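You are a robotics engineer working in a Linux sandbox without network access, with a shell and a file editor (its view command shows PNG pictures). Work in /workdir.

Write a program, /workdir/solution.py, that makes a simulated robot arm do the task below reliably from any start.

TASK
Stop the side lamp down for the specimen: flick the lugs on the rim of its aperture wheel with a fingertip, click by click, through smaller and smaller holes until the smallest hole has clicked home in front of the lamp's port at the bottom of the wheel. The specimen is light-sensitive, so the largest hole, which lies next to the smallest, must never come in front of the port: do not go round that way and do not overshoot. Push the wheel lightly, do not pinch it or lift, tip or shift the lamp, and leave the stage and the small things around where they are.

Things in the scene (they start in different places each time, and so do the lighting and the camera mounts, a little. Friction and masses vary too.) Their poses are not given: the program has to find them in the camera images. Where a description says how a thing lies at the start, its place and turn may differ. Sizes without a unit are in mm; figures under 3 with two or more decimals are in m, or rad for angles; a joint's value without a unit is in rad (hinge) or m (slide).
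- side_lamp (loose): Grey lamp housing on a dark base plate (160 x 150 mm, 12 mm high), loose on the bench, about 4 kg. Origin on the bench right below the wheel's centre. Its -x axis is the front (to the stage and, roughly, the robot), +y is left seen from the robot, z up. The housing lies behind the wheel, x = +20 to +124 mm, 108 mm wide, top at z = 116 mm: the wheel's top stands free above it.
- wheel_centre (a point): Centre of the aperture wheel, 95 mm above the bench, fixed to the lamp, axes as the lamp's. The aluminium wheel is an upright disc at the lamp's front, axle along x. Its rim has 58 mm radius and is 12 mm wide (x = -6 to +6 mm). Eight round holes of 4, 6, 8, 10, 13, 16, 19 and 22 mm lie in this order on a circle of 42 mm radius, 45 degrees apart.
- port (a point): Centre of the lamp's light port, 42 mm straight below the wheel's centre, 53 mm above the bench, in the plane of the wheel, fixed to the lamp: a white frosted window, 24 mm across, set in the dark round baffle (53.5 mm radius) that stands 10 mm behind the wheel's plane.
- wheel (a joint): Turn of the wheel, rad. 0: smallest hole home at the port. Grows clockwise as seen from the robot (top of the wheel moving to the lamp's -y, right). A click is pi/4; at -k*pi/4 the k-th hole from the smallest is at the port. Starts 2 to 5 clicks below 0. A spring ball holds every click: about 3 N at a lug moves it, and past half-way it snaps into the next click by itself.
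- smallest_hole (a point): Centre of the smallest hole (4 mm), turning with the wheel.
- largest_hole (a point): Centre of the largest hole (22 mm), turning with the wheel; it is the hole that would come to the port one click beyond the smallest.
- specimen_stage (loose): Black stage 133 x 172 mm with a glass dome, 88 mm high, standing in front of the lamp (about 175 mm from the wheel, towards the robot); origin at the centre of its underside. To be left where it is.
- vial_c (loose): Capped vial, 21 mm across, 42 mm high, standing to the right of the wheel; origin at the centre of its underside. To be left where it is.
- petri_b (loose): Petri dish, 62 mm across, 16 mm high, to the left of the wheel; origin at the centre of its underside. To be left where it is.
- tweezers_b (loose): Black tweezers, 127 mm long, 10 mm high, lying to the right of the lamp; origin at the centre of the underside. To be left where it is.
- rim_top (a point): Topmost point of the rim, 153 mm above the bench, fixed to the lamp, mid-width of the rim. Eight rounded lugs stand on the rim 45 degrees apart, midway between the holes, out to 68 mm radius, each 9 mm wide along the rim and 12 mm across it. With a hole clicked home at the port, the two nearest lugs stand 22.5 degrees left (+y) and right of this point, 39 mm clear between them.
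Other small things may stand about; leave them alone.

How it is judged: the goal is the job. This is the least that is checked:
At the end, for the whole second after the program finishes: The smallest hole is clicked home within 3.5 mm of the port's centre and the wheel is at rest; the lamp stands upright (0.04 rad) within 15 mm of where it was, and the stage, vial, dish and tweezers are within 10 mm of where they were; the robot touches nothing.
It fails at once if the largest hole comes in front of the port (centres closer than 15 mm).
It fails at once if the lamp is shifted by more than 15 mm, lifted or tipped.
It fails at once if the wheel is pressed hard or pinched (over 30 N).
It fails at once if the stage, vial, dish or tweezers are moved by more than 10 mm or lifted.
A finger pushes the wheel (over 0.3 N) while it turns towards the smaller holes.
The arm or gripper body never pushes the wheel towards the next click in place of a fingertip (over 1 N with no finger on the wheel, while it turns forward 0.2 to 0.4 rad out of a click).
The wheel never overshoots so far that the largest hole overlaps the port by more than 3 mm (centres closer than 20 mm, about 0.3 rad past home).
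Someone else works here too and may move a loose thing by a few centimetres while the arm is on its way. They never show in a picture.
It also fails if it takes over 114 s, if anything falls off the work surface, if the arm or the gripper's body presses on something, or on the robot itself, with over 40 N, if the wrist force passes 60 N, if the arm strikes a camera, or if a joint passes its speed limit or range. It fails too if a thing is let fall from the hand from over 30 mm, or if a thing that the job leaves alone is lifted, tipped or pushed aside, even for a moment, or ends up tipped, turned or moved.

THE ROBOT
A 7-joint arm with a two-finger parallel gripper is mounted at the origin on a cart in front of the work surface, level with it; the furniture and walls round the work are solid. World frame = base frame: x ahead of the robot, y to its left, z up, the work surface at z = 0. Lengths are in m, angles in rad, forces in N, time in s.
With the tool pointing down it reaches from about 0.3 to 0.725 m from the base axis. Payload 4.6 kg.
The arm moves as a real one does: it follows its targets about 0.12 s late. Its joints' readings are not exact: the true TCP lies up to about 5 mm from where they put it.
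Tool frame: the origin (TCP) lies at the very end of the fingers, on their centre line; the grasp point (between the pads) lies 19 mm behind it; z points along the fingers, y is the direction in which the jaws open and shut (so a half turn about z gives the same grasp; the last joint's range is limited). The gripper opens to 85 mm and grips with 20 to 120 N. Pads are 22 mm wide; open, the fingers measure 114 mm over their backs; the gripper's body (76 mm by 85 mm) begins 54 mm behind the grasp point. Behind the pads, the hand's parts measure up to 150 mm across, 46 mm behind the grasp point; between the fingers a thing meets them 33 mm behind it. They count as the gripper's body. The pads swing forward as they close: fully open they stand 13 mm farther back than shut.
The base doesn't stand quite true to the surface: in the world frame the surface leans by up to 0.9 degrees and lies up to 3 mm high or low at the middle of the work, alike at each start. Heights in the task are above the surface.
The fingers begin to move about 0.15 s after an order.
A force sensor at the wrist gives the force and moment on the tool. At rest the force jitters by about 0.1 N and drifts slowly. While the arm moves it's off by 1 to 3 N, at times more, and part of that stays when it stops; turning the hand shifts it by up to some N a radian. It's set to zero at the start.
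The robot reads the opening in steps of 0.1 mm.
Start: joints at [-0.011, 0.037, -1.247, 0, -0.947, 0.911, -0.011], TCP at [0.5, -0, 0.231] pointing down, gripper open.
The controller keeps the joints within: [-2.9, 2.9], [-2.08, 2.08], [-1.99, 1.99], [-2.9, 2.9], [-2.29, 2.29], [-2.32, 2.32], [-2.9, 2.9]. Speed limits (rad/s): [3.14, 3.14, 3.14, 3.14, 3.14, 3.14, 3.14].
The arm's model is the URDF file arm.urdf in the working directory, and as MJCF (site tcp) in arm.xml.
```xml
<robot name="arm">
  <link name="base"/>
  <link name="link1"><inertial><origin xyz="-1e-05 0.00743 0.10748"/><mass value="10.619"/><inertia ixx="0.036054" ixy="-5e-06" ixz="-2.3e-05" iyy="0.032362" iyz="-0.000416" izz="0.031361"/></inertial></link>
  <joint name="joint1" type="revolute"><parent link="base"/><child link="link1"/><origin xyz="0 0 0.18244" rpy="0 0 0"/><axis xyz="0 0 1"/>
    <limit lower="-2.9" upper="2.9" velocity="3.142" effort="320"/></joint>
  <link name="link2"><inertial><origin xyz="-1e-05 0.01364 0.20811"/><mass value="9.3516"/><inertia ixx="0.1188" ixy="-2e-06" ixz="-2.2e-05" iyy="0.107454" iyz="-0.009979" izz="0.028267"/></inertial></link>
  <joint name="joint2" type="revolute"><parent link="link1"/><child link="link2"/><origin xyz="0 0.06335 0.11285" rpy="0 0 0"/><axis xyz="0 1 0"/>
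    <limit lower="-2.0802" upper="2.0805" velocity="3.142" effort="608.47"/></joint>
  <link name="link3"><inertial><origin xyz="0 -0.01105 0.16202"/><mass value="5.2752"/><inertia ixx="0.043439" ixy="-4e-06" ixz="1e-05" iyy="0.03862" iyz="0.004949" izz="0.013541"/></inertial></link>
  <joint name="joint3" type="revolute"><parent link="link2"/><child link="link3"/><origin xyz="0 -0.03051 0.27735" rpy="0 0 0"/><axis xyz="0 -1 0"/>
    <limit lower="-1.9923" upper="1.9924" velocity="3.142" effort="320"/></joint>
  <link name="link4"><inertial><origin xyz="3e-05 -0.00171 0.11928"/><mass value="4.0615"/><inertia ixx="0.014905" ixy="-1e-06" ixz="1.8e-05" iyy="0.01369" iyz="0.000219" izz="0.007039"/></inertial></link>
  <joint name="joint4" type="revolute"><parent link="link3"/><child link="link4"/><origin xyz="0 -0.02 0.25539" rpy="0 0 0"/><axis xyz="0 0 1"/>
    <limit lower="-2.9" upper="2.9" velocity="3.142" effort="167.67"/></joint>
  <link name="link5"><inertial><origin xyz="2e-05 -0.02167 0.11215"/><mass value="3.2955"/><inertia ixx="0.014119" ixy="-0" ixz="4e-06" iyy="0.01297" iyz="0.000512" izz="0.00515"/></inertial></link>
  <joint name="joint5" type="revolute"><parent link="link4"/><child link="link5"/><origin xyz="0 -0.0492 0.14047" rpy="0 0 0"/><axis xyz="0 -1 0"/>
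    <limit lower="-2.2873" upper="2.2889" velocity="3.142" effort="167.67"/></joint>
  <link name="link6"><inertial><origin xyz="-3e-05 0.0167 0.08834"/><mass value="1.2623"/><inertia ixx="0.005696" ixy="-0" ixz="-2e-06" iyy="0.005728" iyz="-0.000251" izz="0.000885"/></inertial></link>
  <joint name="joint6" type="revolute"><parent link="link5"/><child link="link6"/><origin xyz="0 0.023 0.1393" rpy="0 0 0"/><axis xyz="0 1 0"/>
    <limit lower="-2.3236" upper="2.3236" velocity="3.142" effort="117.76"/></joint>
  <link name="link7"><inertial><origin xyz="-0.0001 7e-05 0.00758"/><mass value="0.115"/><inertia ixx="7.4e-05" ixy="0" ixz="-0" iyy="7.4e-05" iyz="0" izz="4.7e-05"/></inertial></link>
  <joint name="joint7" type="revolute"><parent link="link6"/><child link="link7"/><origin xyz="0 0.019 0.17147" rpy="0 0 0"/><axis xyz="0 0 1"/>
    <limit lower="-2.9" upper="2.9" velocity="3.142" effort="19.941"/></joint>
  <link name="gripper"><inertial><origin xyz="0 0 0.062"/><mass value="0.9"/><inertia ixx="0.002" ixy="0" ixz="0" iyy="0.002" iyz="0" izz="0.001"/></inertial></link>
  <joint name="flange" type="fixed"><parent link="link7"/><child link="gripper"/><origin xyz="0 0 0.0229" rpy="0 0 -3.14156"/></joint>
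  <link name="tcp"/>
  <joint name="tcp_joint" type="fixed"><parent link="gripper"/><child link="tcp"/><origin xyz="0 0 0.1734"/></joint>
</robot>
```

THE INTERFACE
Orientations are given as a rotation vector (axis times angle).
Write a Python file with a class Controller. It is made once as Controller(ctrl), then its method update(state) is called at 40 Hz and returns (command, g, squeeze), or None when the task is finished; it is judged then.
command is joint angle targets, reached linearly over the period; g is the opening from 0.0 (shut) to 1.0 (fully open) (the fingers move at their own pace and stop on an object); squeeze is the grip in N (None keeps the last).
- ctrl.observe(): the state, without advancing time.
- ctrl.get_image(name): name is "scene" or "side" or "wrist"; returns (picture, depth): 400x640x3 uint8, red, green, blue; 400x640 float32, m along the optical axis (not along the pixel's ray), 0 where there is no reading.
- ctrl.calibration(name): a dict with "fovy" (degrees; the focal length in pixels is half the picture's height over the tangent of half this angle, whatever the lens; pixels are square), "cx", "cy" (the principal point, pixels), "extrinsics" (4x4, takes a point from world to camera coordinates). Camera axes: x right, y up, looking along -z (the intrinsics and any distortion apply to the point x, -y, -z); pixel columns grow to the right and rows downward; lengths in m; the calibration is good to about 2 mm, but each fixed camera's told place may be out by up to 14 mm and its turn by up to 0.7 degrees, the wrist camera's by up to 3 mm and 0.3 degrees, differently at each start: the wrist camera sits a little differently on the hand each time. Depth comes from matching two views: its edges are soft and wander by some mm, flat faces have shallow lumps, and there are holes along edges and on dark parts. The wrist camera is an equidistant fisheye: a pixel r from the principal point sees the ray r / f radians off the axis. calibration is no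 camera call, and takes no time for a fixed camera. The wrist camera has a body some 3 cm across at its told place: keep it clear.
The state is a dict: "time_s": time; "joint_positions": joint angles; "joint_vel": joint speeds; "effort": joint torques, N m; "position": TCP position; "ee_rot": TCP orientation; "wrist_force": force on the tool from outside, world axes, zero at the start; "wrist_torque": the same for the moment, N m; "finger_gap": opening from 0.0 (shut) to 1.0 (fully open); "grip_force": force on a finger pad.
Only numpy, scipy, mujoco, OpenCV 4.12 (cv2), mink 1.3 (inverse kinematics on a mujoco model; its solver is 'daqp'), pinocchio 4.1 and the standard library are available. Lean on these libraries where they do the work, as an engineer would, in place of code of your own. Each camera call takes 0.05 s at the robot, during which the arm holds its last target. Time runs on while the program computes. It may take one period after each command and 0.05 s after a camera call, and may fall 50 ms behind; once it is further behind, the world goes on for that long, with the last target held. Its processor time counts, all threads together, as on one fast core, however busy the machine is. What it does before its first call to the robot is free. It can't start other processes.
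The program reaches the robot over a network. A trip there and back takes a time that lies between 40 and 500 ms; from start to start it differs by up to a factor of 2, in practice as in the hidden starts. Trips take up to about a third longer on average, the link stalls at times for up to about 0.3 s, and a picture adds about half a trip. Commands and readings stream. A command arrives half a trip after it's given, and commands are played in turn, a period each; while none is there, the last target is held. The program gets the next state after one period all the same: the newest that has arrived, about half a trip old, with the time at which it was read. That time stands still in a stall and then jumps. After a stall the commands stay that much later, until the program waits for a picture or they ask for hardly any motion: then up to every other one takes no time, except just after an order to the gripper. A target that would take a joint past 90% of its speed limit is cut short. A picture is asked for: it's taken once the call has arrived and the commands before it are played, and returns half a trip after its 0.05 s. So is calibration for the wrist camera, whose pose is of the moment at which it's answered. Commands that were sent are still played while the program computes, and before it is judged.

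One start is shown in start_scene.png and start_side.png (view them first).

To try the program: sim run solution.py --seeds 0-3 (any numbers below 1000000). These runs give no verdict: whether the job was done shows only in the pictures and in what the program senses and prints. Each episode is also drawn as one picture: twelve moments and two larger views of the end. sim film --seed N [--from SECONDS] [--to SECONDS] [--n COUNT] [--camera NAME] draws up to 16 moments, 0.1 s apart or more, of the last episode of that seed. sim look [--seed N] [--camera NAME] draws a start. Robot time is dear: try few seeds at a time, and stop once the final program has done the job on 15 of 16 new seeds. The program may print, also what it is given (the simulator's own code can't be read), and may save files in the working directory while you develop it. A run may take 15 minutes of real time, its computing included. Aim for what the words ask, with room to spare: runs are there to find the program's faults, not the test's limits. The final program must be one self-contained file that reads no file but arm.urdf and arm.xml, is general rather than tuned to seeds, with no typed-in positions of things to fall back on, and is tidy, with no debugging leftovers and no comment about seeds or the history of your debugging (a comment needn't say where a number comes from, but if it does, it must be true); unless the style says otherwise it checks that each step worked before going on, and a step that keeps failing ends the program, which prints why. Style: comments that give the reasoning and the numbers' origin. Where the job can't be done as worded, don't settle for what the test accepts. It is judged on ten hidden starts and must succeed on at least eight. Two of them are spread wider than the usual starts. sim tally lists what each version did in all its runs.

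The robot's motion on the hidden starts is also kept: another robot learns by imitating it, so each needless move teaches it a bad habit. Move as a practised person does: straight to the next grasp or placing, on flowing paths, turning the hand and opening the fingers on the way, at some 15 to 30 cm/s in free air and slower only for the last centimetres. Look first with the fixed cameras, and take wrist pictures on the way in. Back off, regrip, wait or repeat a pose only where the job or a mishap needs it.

View /workdir/start_scene.png

View /workdir/start_side.png

```bash
cd /workdir; ls -la; cat arm.xml; sim --help; nproc
```

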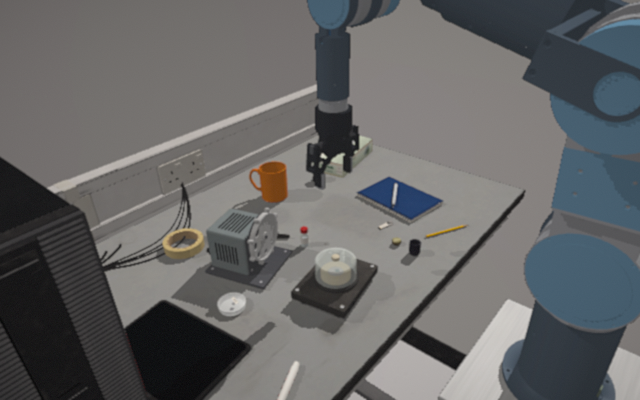

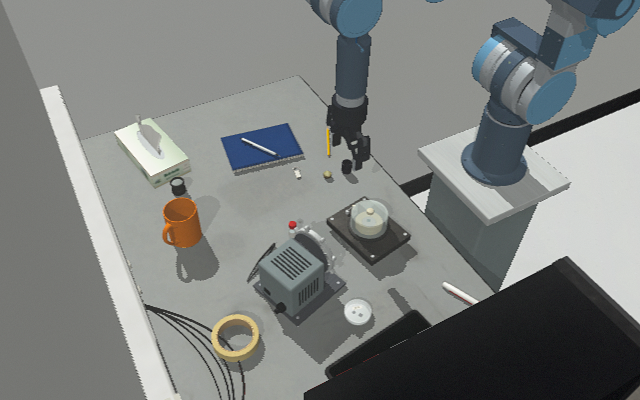

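```text
total 688
drwxr-xr-x  3 agent agent   4096 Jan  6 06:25 .
drwxr-xr-x 23 root  root    4096 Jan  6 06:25 ..
-rw-r--r--  1 agent agent   3485 Jan  1  1970 arm.urdf
-rw-r--r--  1 agent agent   2422 Jan  1  1970 arm.xml
drwxr-xr-x  2 agent agent   4096 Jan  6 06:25 pics
-rw-r--r--  1 agent agent 316723 Jan  1  1970 start_scene.png
-rw-r--r--  1 agent agent 364247 Jan  1  1970 start_side.png
<mujoco model="arm">
  <compiler angle="radian" eulerseq="XYZ"/>
  <worldbody>
    <body name="link1" pos="0 0 0.18244" euler="0 0 0">
      <joint name="joint1" axis="0 0 1" range="-2.9 2.9" armature="2.44"/>
      <inertial pos="-1e-05 0.00743 0.10748" mass="10.619" fullinertia="0.036054 0.032362 0.031361 -5e-06 -2.3e-05 -0.000416"/>
      <body name="link2" pos="0 0.06335 0.11285" euler="0 0 0">
        <joint name="joint2" axis="0 1 0" range="-2.0802 2.0805" armature="5.05"/>
        <inertial pos="-1e-05 0.01364 0.20811" mass="9.3516" fullinertia="0.1188 0.107454 0.028267 -2e-06 -2.2e-05 -0.009979"/>
        <body name="link3" pos="0 -0.03051 0.27735" euler="0 0 0">
          <joint name="joint3" axis="0 -1 0" range="-1.9923 1.9924" armature="2.29"/>
          <inertial pos="0 -0.01105 0.16202" mass="5.2752" fullinertia="0.043439 0.03862 0.013541 -4e-06 1e-05 0.004949"/>
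          <body name="link4" pos="0 -0.02 0.25539" euler="0 0 0">
            <joint name="joint4" axis="0 0 1" range="-2.9 2.9" armature="4.25"/>
            <inertial pos="3e-05 -0.00171 0.11928" mass="4.0615" fullinertia="0.014905 0.01369 0.007039 -1e-06 1.8e-05 0.000219"/>
            <body name="link5" pos="0 -0.0492 0.14047" euler="0 0 0">
              <joint name="joint5" axis="0 -1 0" range="-2.2873 2.2889" armature="2.46"/>
              <inertial pos="2e-05 -0.02167 0.11215" mass="3.2955" fullinertia="0.014119 0.01297 0.00515 -0 4e-06 0.000512"/>
              <body name="link6" pos="0 0.023 0.1393" euler="0 0 0">
                <joint name="joint6" axis="0 1 0" range="-2.3236 2.3236" armature="0.734"/>
                <inertial pos="-3e-05 0.0167 0.08834" mass="1.2623" fullinertia="0.005696 0.005728 0.000885 -0 -2e-06 -0.000251"/>
                <body name="link7" pos="0 0.019 0.17147" euler="0 0 0">
                  <joint name="joint7" axis="0 0 1" range="-2.9 2.9" armature="0.155"/>
                  <inertial pos="-0.0001 7e-05 0.00758" mass="0.115" fullinertia="7.4e-05 7.4e-05 4.7e-05 0 -0 0"/>
                  <body name="gripper" pos="0 0 0.0229" euler="0 0 -3.14156">
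                    <inertial pos="0 0 0.062" mass="0.9" diaginertia="0.002 0.002 0.001"/>
                    <site name="tcp" pos="0 0 0.1734"/>
                  </body>
                </body>
              </body>
            </body>
          </body>
        </body>
      </body>
    </body>
  </worldbody>
</mujoco>usage: sim [-h] {run,look,film,tally} ...

positional arguments:
  {run,look,film,tally}

options:
  -h, --help            show this help message and exit
4
```

```bash
cd /workdir; sim run --help; sim look --help; sim film --help; sim tally --help; ls pics; sim look --seed 1 --camera wrist; python3 -c "import matplotlib; print(matplotlib.__version__)"; python3 --version
```

```text
usage: sim run [-h] [--seeds SEEDS] [--film] program

positional arguments:
  program

options:
  -h, --help     show this help message and exit
  --seeds SEEDS
  --film
usage: sim look [-h] [--seed SEED] [--camera CAMERA]

options:
  -h, --help       show this help message and exit
  --seed SEED
  --camera CAMERA
usage: sim film [-h] [--seed SEED] [--from START] [--to STOP] [--n N]
                [--camera CAMERA]

options:
  -h, --help       show this help message and exit
  --seed SEED
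  --from START
  --to STOP
  --n N
  --camera CAMERA
usage: sim tally [-h] [program]

positional arguments:
  program

options:
  -h, --help  show this help message and exit
picture: /workdir/pics/look_1.png
Python 3.13.15
Traceback (most recent call last):
  File "<string>", line 1, in <module>
    import matplotlib; print(matplotlib.__version__)
    ^^^^^^^^^^^^^^^^^
ModuleNotFoundError: No module named 'matplotlib'
```

View /workdir/pics/look_1.png

```bash
cd /workdir; mkdir -p data; cat > probe0.py <<'E'
import numpy as np, pickle, time, os
class Controller:
    def __init__(s, ctrl):
        s.c=ctrl; d={}
        d['state']=ctrl.observe()
        for n in ('scene','side','wrist'):
            t=ctrl.observe()['time_s']
            d[n]=ctrl.get_image(n); d[n+'_cal']=ctrl.calibration(n)
            print(n,t,ctrl.observe()['time_s'])
        k=len(os.listdir('data'))
        fn='data/start_%d.pkl'%(time.time()*1000%1e9)
        pickle.dump(d,open(fn,'wb')); print(fn)
        print(d['state']); 
        for n in ('scene','side','wrist'): print(d[n+'_cal'])
    def update(s,st): return None
E
sim run probe0.py --seeds 0-5
```

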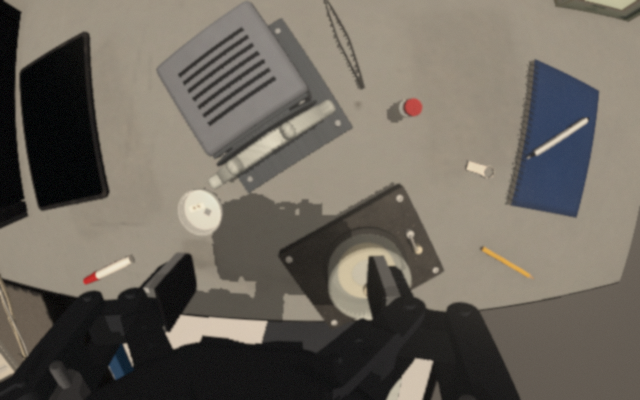

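```text
seed 0: ran (3.92 s)
  peaks (forces smoothed over 0.04 s; joint_speed as a share of its limit): {'wrist_N': 0.02, 'joint_speed': 0.0}
  printed:
    scene 0.0 0.5
    side 0.5 1.2167
    wrist 1.2167 2.3917
    data/start_216781693.pkl
    {'time_s': 0.0, 'joint_positions': array([-1.13074739e-02,  3.71746019e-02, -1.24702322e+00,  5.99629665e-05,
           -9.47194858e-01,  9.10684233e-01, -1.12879867e-02]), 'joint_vel': array([-0.0014649 , -0.00060433, -0.0006988 , -0.00028   ,  0.00118534,
            0.00234378,  0.00019447]), 'effort': array([ 1.31856869e-01, -4.97040700e+01,  5.25886106e+01, -2.38189062e+00,
            5.46273371e+00, -7.64426964e-02,  2.98950613e-02]), 'position': array([4.99870390e-01, 1.57807985e-05, 2.31111325e-01]), 'ee_rot': array([-3.14152959e+00,  5.72077896e-05,  7.59595675e-04]), 'wrist_force': array([0., 0., 0.]), 'wrist_torque': array([-0.00174354, -0.00112778, -0.00262255]), 'grip_force': 0.0, 'finger_gap': 1.0002576112412178}
    {'fovy': 46.0996375648347, 'cx': 321.12530744186864, 'cy': 206.2147525288621, 'extrinsics': array([[-0.77888513, -0.62711139, -0.00832278,  0.40222275],
           [ 0.33574968, -0.42814319,  0.83902656, -0.28743698],
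           [-0.52972645,  0.65071093,  0.54402681, -0.85065854],
           [ 0.        ,  0.        ,  0.        ,  1.        ]])}
    {'fovy': 39.5881945505682, 'cx': 316.0371067359004, 'cy': 199.45521966924636, 'extrinsics': array([[-0.86949817,  0.49385493,  0.00895765,  0.49638898],
           [-0.34802389, -0.62541042,  0.69838469,  0.09919216],
           [ 0.35050294,  0.60412673,  0.71566653, -1.58089789],
           [ 0.        ,  0.        ,  0.        ,  1.        ]])}
    {'fovy': 65.70646984690485, 'cx': 321.83789701838344, 'cy': 202.19961724486333, 'extrinsics': array([[ 2.93844696e-04, -9.99999891e-01,  3.62032388e-04,
            -1.98366682e-02],
           [ 9.59682236e-01,  1.80234911e-04, -2.81087127e-01,
            -4.43056618e-01],
           [ 2.81087031e-01,  4.30032013e-04,  9.59682185e-01,
            -5.19650977e-01],
           [ 0.00000000e+00,  0.00000000e+00,  0.00000000e+00,
             1.00000000e+00]])}
seed 1: ran (4.07 s)
  peaks (forces smoothed over 0.04 s; joint_speed as a share of its limit): {'wrist_N': 0.02, 'joint_speed': 0.0}
  printed:
    scene 0.0 0.525
    side 0.525 1.2917
    wrist 1.2917 2.5333
    data/start_216780585.pkl
    {'time_s': 0.0, 'joint_positions': array([-1.12996831e-02,  3.71817418e-02, -1.24703409e+00,  5.22080215e-05,
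           -9.47192657e-01,  9.10704841e-01, -1.13033859e-02]), 'joint_vel': array([-1.25256523e-03, -6.50822511e-05,  2.07146677e-03,  9.76139841e-04,
            1.36760956e-03,  1.24161338e-03,  6.10461221e-04]), 'effort': array([ 1.36209527e-01, -4.96716821e+01,  5.26041807e+01, -2.34333643e+00,
            5.49158445e+00, -6.40034703e-02,  2.93879538e-02]), 'position': array([4.99859586e-01, 1.61847075e-05, 2.31102736e-01]), 'ee_rot': array([-3.14153660e+00,  2.42280774e-05,  8.16919047e-04]), 'wrist_force': array([0., 0., 0.]), 'wrist_torque': array([ 0.00258796, -0.00592114,  0.00175183]), 'grip_force': 0.0, 'finger_gap': 1.0002576112412178}
    {'fovy': 46.0996375648347, 'cx': 321.12530744186864, 'cy': 206.2147525288621, 'extrinsics': array([[-0.7480279 , -0.66363427,  0.00661946,  0.44624575],
           [ 0.36414119, -0.40206915,  0.84008427, -0.29910022],
           [-0.55484723,  0.6308169 ,  0.54241552, -0.8362436 ],
           [ 0.        ,  0.        ,  0.        ,  1.        ]])}
    {'fovy': 39.5881945505682, 'cx': 316.0371067359004, 'cy': 199.45521966924636, 'extrinsics': array([[-0.86287241,  0.5053887 ,  0.00578505,  0.49744591],
           [-0.36000933, -0.622613  ,  0.69479949,  0.10566821],
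           [ 0.35474566,  0.59744064,  0.71918022, -1.60995574],
           [ 0.        ,  0.        ,  0.        ,  1.        ]])}
    {'fovy': 65.70646984690485, 'cx': 321.83789701838344, 'cy': 202.19961724486333, 'extrinsics': array([[ 2.93798353e-04, -9.99999891e-01,  3.62180935e-04,
            -1.98380313e-02],
           [ 9.59682250e-01,  1.80148703e-04, -2.81087080e-01,
            -4.43056675e-01],
           [ 2.81086984e-01,  4.30161536e-04,  9.59682199e-01,
            -5.19650452e-01],
           [ 0.00000000e+00,  0.00000000e+00,  0.00000000e+00,
             1.00000000e+00]])}
seed 2: ran (3.0 s)
  peaks (forces smoothed over 0.04 s; joint_speed as a share of its limit): {'wrist_N': 0.02, 'joint_speed': 0.0}
  printed:
    scene 0.0 0.3333
    side 0.3333 0.8167
    wrist 0.8167 1.5667
    data/start_216779830.pkl
    {'time_s': 0.0, 'joint_positions': array([-1.12891966e-02,  3.71820085e-02, -1.24702908e+00,  5.92364479e-05,
           -9.47201133e-01,  9.10711091e-01, -1.12981937e-02]), 'joint_vel': array([ 0.00089227,  0.00051426,  0.0013739 , -0.00133857,  0.00118836,
            0.00050073,  0.00016162]), 'effort': array([ 1.31272579e-01, -4.97014106e+01,  5.25557744e+01, -2.38224389e+00,
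            5.47160672e+00, -7.42445751e-02, -5.13758288e-03]), 'position': array([4.99855190e-01, 2.47500829e-05, 2.31104078e-01]), 'ee_rot': array([-3.14152975e+00,  1.27875215e-05,  8.32477746e-04]), 'wrist_force': array([0., 0., 0.]), 'wrist_torque': array([ 0.00065177,  0.00340032, -0.00185194]), 'grip_force': 0.0, 'finger_gap': 1.0002576112412178}
    {'fovy': 46.0996375648347, 'cx': 321.12530744186864, 'cy': 206.2147525288621, 'extrinsics': array([[-0.75587596, -0.65460496,  0.01199485,  0.40612213],
           [ 0.3665516 , -0.40793683,  0.83619822, -0.29343383],
           [-0.54248637,  0.63645887,  0.54829614, -0.85270162],
           [ 0.        ,  0.        ,  0.        ,  1.        ]])}
    {'fovy': 39.5881945505682, 'cx': 316.0371067359004, 'cy': 199.45521966924636, 'extrinsics': array([[-0.85939084,  0.51126924, -0.00715259,  0.50952795],
           [-0.37929693, -0.62805326,  0.67947255,  0.15160162],
           [ 0.3429012 ,  0.58664544,  0.73366607, -1.60469858],
           [ 0.        ,  0.        ,  0.        ,  1.        ]])}
    {'fovy': 65.70646984690485, 'cx': 321.83789701838344, 'cy': 202.19961724486333, 'extrinsics': array([[ 2.93926781e-04, -9.99999891e-01,  3.62161197e-04,
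            -1.98401822e-02],
           [ 9.59682220e-01,  1.80277454e-04, -2.81087183e-01,
            -4.43057786e-01],
           [ 2.81087087e-01,  4.30178712e-04,  9.59682168e-01,
            -5.19650474e-01],
           [ 0.00000000e+00,  0.00000000e+00,  0.00000000e+00,
             1.00000000e+00]])}
seed 3: ran (3.84 s)
  peaks (forces smoothed over 0.04 s; joint_speed as a share of its limit): {'wrist_N': 0.02, 'joint_speed': 0.0}
  printed:
    scene 0.0 0.475
    side 0.475 1.175
    wrist 1.175 2.325
    data/start_216781920.pkl
    {'time_s': 0.0, 'joint_positions': array([-1.12967528e-02,  3.71806067e-02, -1.24703686e+00,  5.83510720e-05,
           -9.47182171e-01,  9.10700735e-01, -1.12957371e-02]), 'joint_vel': array([ 1.34335709e-04,  8.00828762e-04,  2.17185137e-04, -1.00049210e-03,
            4.84888221e-04, -7.44037367e-04, -2.77350431e-05]), 'effort': array([ 1.64154749e-01, -4.96875798e+01,  5.25726838e+01, -2.41182224e+00,
            5.47076469e+00, -5.54458200e-02,  3.61474489e-02]), 'position': array([4.99865020e-01, 2.04496889e-05, 2.31103055e-01]), 'ee_rot': array([-3.14153086e+00,  2.89104494e-05,  7.96465342e-04]), 'wrist_force': array([0., 0., 0.]), 'wrist_torque': array([-0.0017224 , -0.00239445, -0.00366153]), 'grip_force': 0.0, 'finger_gap': 1.0002576112412178}
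    {'fovy': 46.0996375648347, 'cx': 321.12530744186864, 'cy': 206.2147525288621, 'extrinsics': array([[-0.74225746, -0.66922202,  0.03457952,  0.41880995],
           [ 0.38200471, -0.3801698 ,  0.84234395, -0.31957446],
           [-0.55056903,  0.63844562,  0.53782984, -0.85141134],
           [ 0.        ,  0.        ,  0.        ,  1.        ]])}
    {'fovy': 39.5881945505682, 'cx': 316.0371067359004, 'cy': 199.45521966924636, 'extrinsics': array([[-0.87934637,  0.47571385,  0.02112564,  0.50442387],
           [-0.33600042, -0.65130344,  0.68037309,  0.11653637],
           [ 0.3374221 ,  0.59118539,  0.73256137, -1.59216446],
           [ 0.        ,  0.        ,  0.        ,  1.        ]])}
    {'fovy': 65.70646984690485, 'cx': 321.83789701838344, 'cy': 202.19961724486333, 'extrinsics': array([[ 2.93980959e-04, -9.99999891e-01,  3.62179518e-04,
            -1.98378507e-02],
           [ 9.59682229e-01,  1.80324312e-04, -2.81087151e-01,
            -4.43056694e-01],
           [ 2.81087055e-01,  4.30211518e-04,  9.59682178e-01,
            -5.19650674e-01],
           [ 0.00000000e+00,  0.00000000e+00,  0.00000000e+00,
             1.00000000e+00]])}
seed 4: ran (3.18 s)
  peaks (forces smoothed over 0.04 s; joint_speed as a share of its limit): {'wrist_N': 0.02, 'joint_speed': 0.0}
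  printed:
    scene 0.0 0.3667
    side 0.3667 0.8917
    wrist 0.8917 1.7333
    data/start_216798098.pkl
    {'time_s': 0.0, 'joint_positions': array([-1.12978470e-02,  3.71820698e-02, -1.24703128e+00,  6.45980681e-05,
           -9.47191032e-01,  9.10700204e-01, -1.13126436e-02]), 'joint_vel': array([-4.32696701e-04, -6.47771249e-04, -1.62876090e-04,  6.24478813e-05,
            1.04178161e-03, -1.51414454e-04, -3.14998158e-05]), 'effort': array([ 1.42895543e-01, -4.97276222e+01,  5.25608482e+01, -2.37630433e+00,
            5.45603103e+00, -3.16065521e-02, -1.29835497e-02]), 'position': array([4.99863056e-01, 2.28349208e-05, 2.31104040e-01]), 'ee_rot': array([-3.14152482e+00,  1.29622591e-06,  8.02970928e-04]), 'wrist_force': array([0., 0., 0.]), 'wrist_torque': array([ 0.00680099, -0.00488475,  0.00730348]), 'grip_force': 0.0, 'finger_gap': 1.0002576112412178}
    {'fovy': 46.0996375648347, 'cx': 321.12530744186864, 'cy': 206.2147525288621, 'extrinsics': array([[-0.7562114 , -0.6538706 ,  0.02444519,  0.42431317],
           [ 0.37624593, -0.40396158,  0.83381895, -0.31095532],
           [-0.53533478,  0.6397408 ,  0.5514965 , -0.8738108 ],
           [ 0.        ,  0.        ,  0.        ,  1.        ]])}
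    {'fovy': 39.5881945505682, 'cx': 316.0371067359004, 'cy': 199.45521966924636, 'extrinsics': array([[-0.89229458,  0.45000012,  0.03619782,  0.52861234],
           [-0.30216455, -0.6548755 ,  0.69270099,  0.06785505],
           [ 0.33542059,  0.60715564,  0.72031594, -1.59464778],
           [ 0.        ,  0.        ,  0.        ,  1.        ]])}
    {'fovy': 65.70646984690485, 'cx': 321.83789701838344, 'cy': 202.19961724486333, 'extrinsics': array([[ 2.93832089e-04, -9.99999891e-01,  3.62079474e-04,
            -1.98378156e-02],
           [ 9.59682260e-01,  1.80209613e-04, -2.81087045e-01,
            -4.43056382e-01],
           [ 2.81086949e-01,  4.30073641e-04,  9.59682209e-01,
            -5.19650337e-01],
           [ 0.00000000e+00,  0.00000000e+00,  0.00000000e+00,
             1.00000000e+00]])}
seed 5: ran (3.93 s)
  peaks (forces smoothed over 0.04 s; joint_speed as a share of its limit): {'wrist_N': 0.02, 'joint_speed': 0.0}
  printed:
    scene 0.0 0.4917
    side 0.4917 1.2083
    wrist 1.2083 2.4083
    data/start_216800651.pkl
    {'time_s': 0.0, 'joint_positions': array([-1.12961659e-02,  3.71738089e-02, -1.24703330e+00,  4.64701553e-05,
           -9.47189552e-01,  9.10690415e-01, -1.13150033e-02]), 'joint_vel': array([-0.00072507, -0.00129009,  0.00094528, -0.00030264,  0.00112492,
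           -0.00169188, -0.00087336]), 'effort': array([ 1.56404458e-01, -4.97354887e+01,  5.25905322e+01, -2.42673020e+00,
            5.45018656e+00, -8.22880598e-02,  4.31120773e-02]), 'position': array([4.99867034e-01, 1.51858995e-05, 2.31107463e-01]), 'ee_rot': array([-3.14154241e+00,  3.00531034e-06,  7.75789856e-04]), 'wrist_force': array([0., 0., 0.]), 'wrist_torque': array([-0.00057476,  0.00153846,  0.00246616]), 'grip_force': 0.0, 'finger_gap': 1.0002576112412178}
    {'fovy': 46.0996375648347, 'cx': 321.12530744186864, 'cy': 206.2147525288621, 'extrinsics': array([[-0.74803543, -0.66361103,  0.00796155,  0.44660014],
           [ 0.34633074, -0.38010123,  0.85765848, -0.32220251],
           [-0.56612544,  0.64431627,  0.51415809, -0.84044608],
           [ 0.        ,  0.        ,  0.        ,  1.        ]])}
    {'fovy': 39.5881945505682, 'cx': 316.0371067359004, 'cy': 199.45521966924636, 'extrinsics': array([[-0.8444551 ,  0.53561628, -0.00328262,  0.47595461],
           [-0.3930013 , -0.61542034,  0.68323333,  0.14922574],
           [ 0.36393071,  0.57824995,  0.73019274, -1.6053671 ],
           [ 0.        ,  0.        ,  0.        ,  1.        ]])}
    {'fovy': 65.70646984690485, 'cx': 321.83789701838344, 'cy': 202.19961724486333, 'extrinsics': array([[ 2.93955857e-04, -9.99999891e-01,  3.62066717e-04,
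            -1.98393279e-02],
           [ 9.59682247e-01,  1.80331956e-04, -2.81087092e-01,
            -4.43057798e-01],
           [ 2.81086996e-01,  4.30096197e-04,  9.59682195e-01,
            -5.19650764e-01],
           [ 0.00000000e+00,  0.00000000e+00,  0.00000000e+00,
             1.00000000e+00]])}
6 run
```

```bash
cd /workdir; cat > view0.py <<'E'
import pickle,glob,cv2,numpy as np
order=['216781693','216780585','216779830','216781920','216798098','216800651']
import os
for i,o in enumerate(order):
    if os.path.exists(f'data/start_{o}.pkl'): os.rename(f'data/start_{o}.pkl',f'data/s{i}.pkl')
rows=[]
for i in range(6):
    d=pickle.load(open(f'data/s{i}.pkl','rb'))
    rows.append(np.hstack([d[n][0][...,::-1] for n in('scene','side','wrist')]))
cv2.imwrite('pics/a.png',np.vstack(rows[:3]));cv2.imwrite('pics/b.png',np.vstack(rows[3:]))
d=pickle.load(open(f'data/s0.pkl','rb'))
o=[]
for n,(a,b) in zip(('scene','side','wrist'),((.7,1.4),(1,1.7),(.1,.5))):
    z=d[n][1]; c=cv2.applyColorMap(np.clip((z-a)/(b-a)*255,0,255).astype('u1'),cv2.COLORMAP_TURBO); c[z==0]=0; o.append(c)
cv2.imwrite('pics/c.png',np.hstack(o))
E
python3 view0.py
```

View /workdir/pics/a.png

View /workdir/pics/b.png

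View /workdir/pics/c.png

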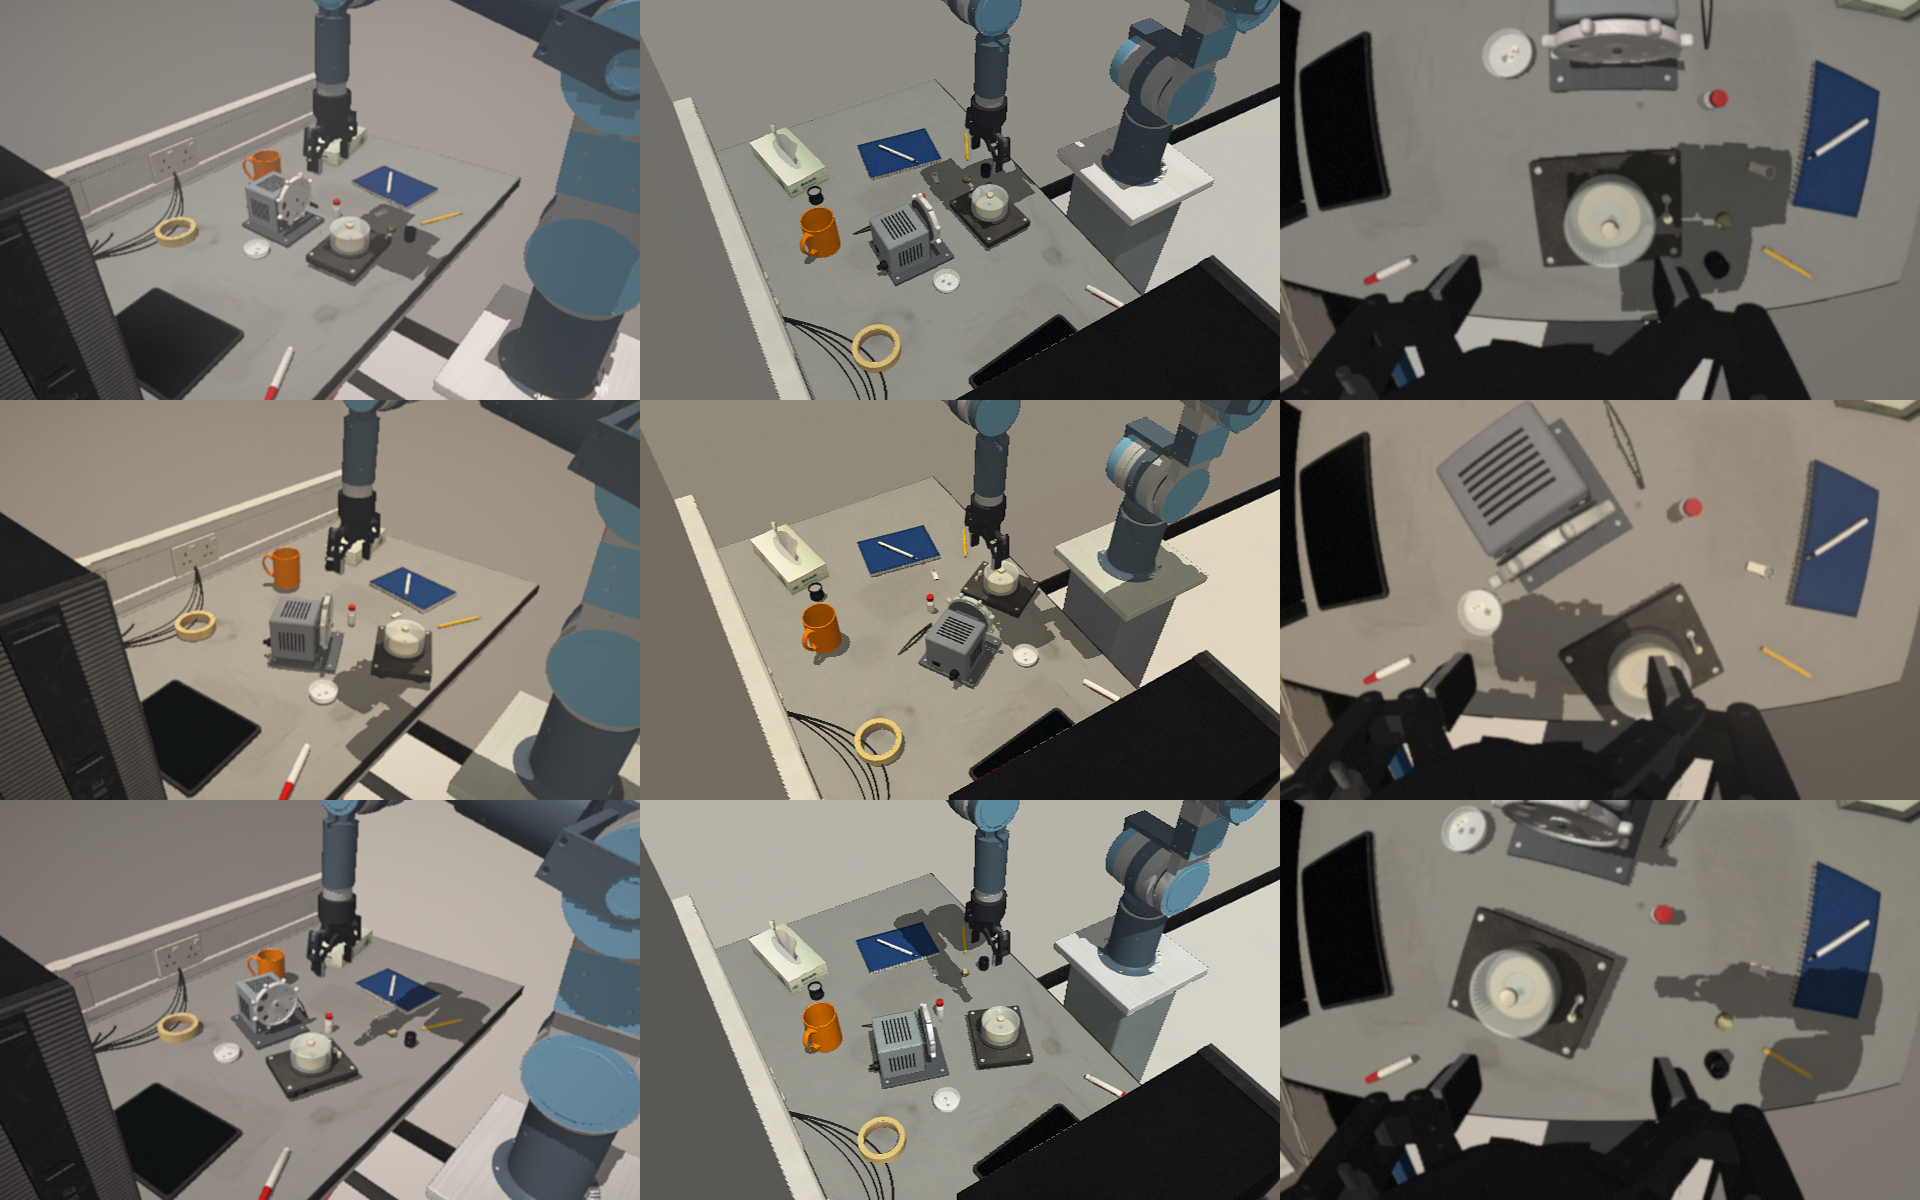

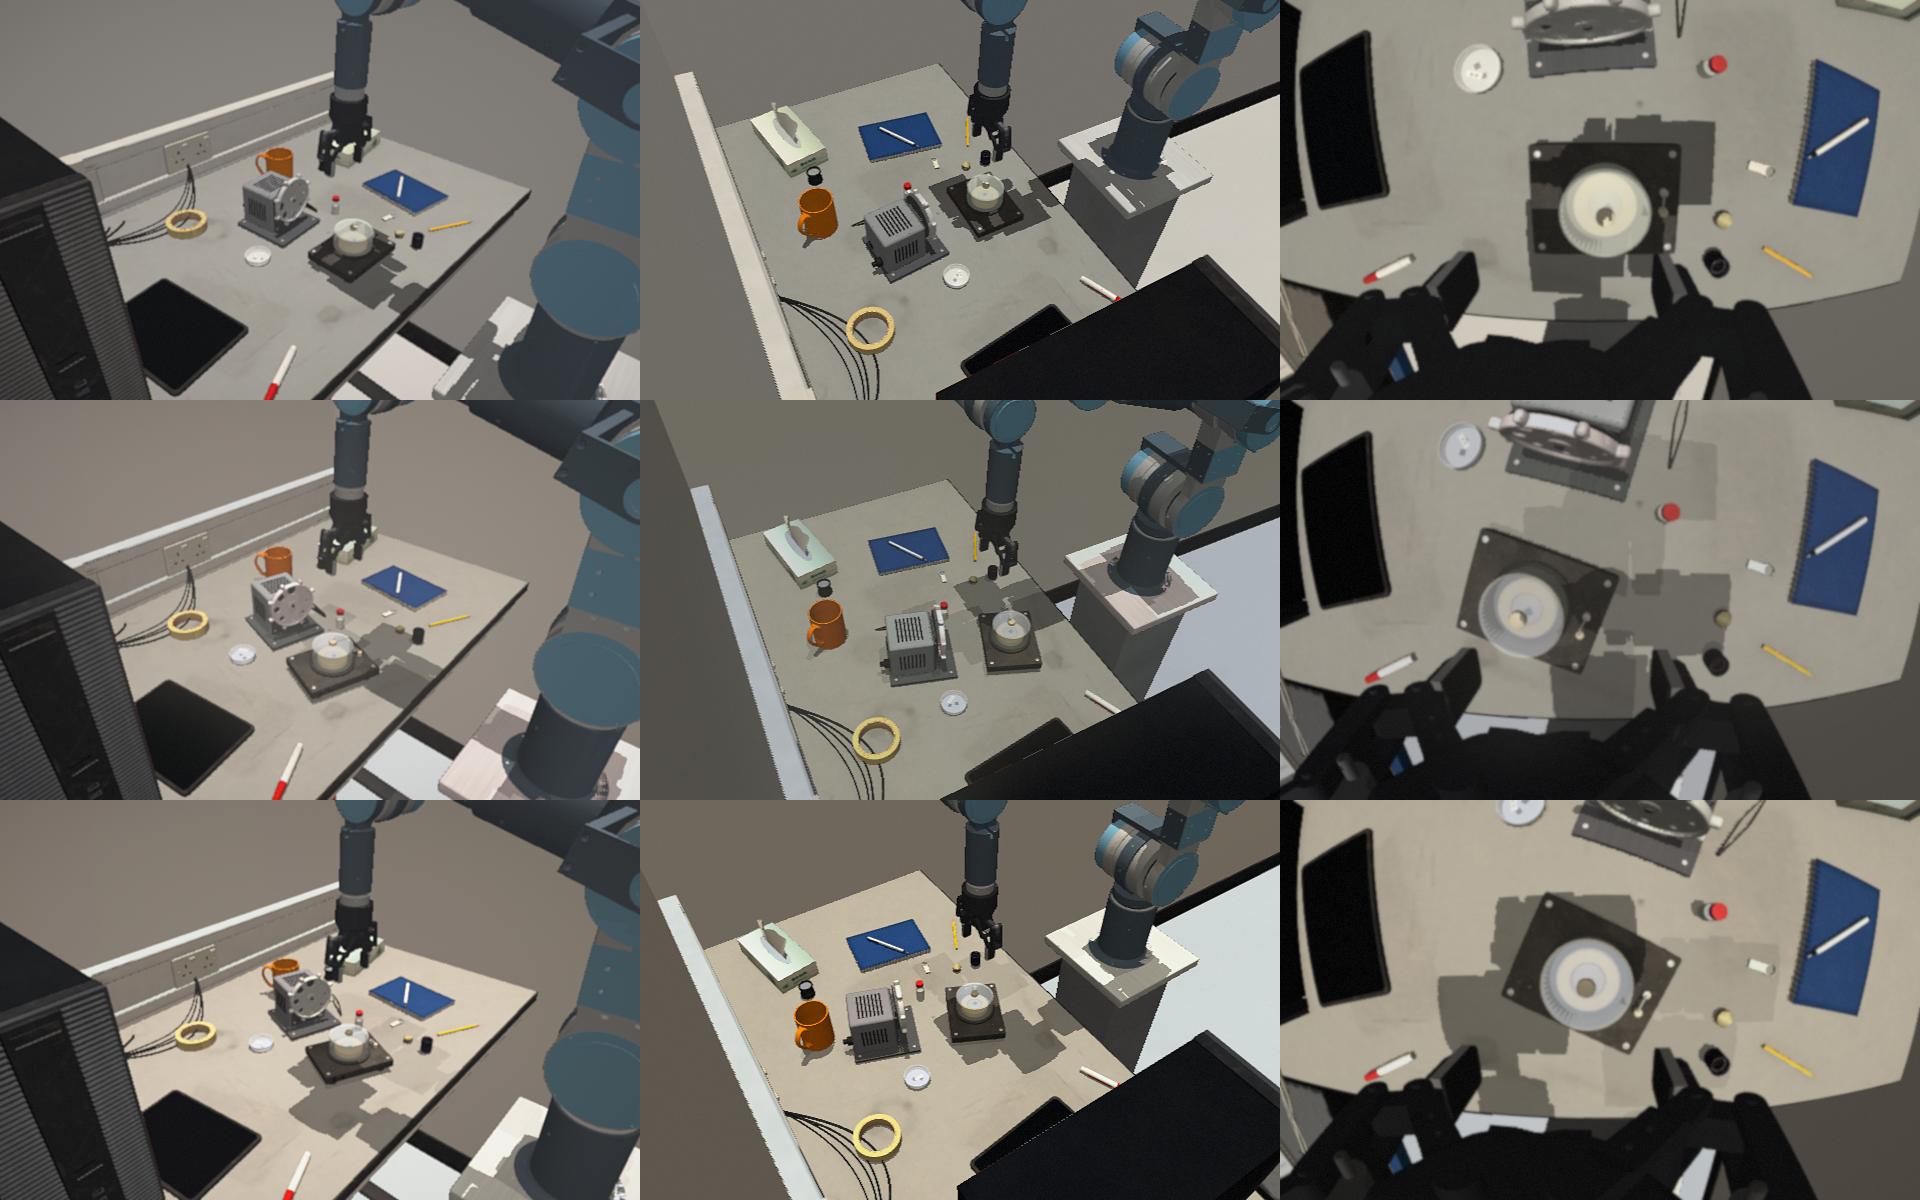

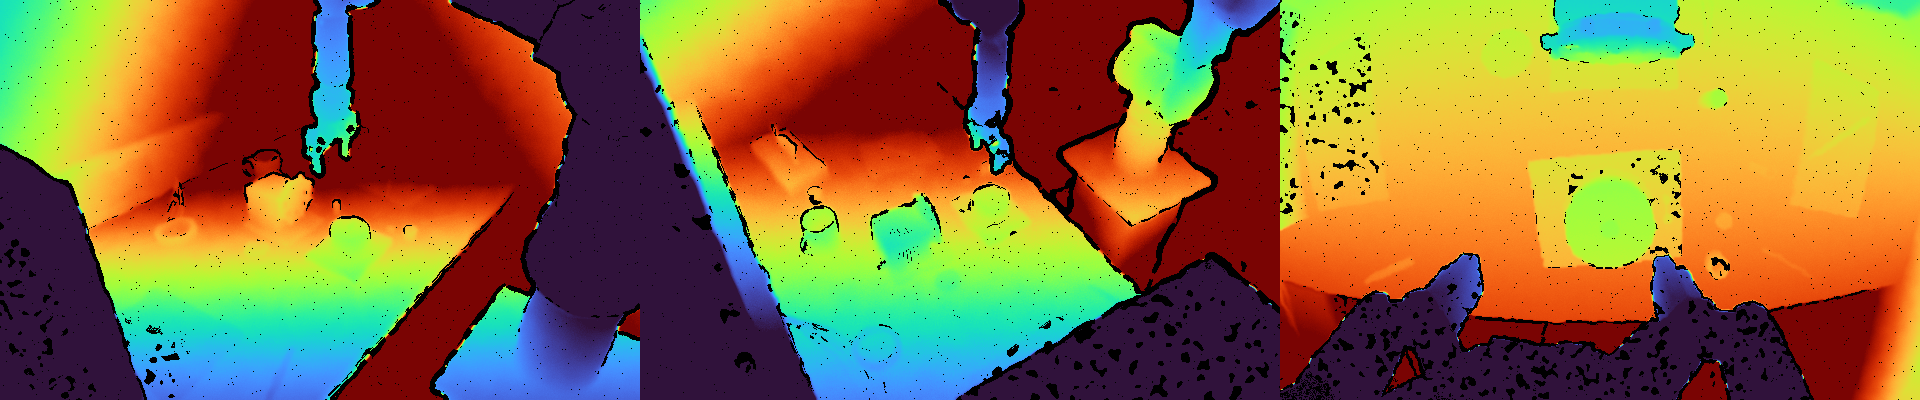

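```bash
cd /workdir; cat > common.py <<'E'
import numpy as np, cv2, pickle
def cloud(depth, cal, fish=False, E=None):
    h,w=depth.shape; f=h/2/np.tan(np.radians(cal['fovy'])/2)
    u,v=np.meshgrid((np.arange(w)-cal['cx'])/f,(np.arange(h)-cal['cy'])/f)
    if fish:
        r=np.hypot(u,v)+1e-9; s=np.tan(r)/r; u=u*s; v=v*s
    p=np.stack([u*depth,-v*depth,-depth],-1)
    T=np.linalg.inv(cal['extrinsics'] if E is None else E)
    return p@T[:3,:3].T+T[:3,3]
E
cat > view1.py <<'E'
from common import *
rows=[]
for i in range(6):
    d=pickle.load(open(f'data/s{i}.pkl','rb')); r=[]
    for n in('scene','side','wrist'):
        P=cloud(d[n][1],d[n+'_cal'],n=='wrist')[d[n][1]>0]
        m=(P[:,0]>.25)&(P[:,0]<1.0)&(abs(P[:,1])<.45)&(P[:,2]<.2)&(P[:,2]>-.03); P=P[m]
        t=P[abs(P[:,2])<.025]
        for tol in(.015,.008,.004,.004):
            c=np.linalg.lstsq(np.c_[t[:,:2]-[.6,0],np.ones(len(t))],t[:,2],rcond=None)[0]
            e=P[:,2]-np.c_[P[:,:2]-[.6,0],np.ones(len(P))]@c; t=P[abs(e)<tol]
        print(i,n,c.round(4),e[abs(e)<.006].std().round(4))
        P=P[np.argsort(P[:,2])]
        im=np.zeros((300,360),'u1'); im[((1.0-P[:,0])/.0025).astype(int),((.45-P[:,1])/.0025).astype(int)]=np.clip((P[:,2]+.02)/.2*255,1,255)
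        cc=cv2.applyColorMap(im,cv2.COLORMAP_TURBO); cc[im==0]=0; r.append(cc)
    rows.append(np.vstack(r))
cv2.imwrite('pics/a.png',np.hstack(rows))
E
python3 view1.py
```

View /workdir/pics/a.png

```text
0 scene [-0.0202  0.0045 -0.0041] 0.0024
0 side [-0.0242  0.0006 -0.0152] 0.0028
0 wrist [-0.025  -0.0014 -0.0009] 0.0011
1 scene [-0.0111  0.0028 -0.0047] 0.0023
1 side [-0.0208 -0.0071 -0.0024] 0.0028
1 wrist [-0.0253 -0.0043  0.0005] 0.0011
2 scene [-0.0112  0.0077 -0.0157] 0.0024
2 side [-0.0061  0.0016 -0.0141] 0.0029
2 wrist [-0.0237 -0.0077 -0.0013] 0.0011
3 scene [-0.0088 -0.0091  0.0052] 0.0023
3 side [-0.012  -0.017   0.0079] 0.0028
3 wrist [-0.0253 -0.0032 -0.0016] 0.001
4 scene [-0.0191 -0.0056  0.0036] 0.0024
4 side [-0.0216  0.0001 -0.0072] 0.0028
4 wrist [-0.0254 -0.0044 -0.0038] 0.0011
5 scene [-0.0146 -0.0104  0.0075] 0.0024
5 side [-0.013  -0.0004 -0.0014] 0.0027
5 wrist [-0.0238 -0.006  -0.0047] 0.0011
```

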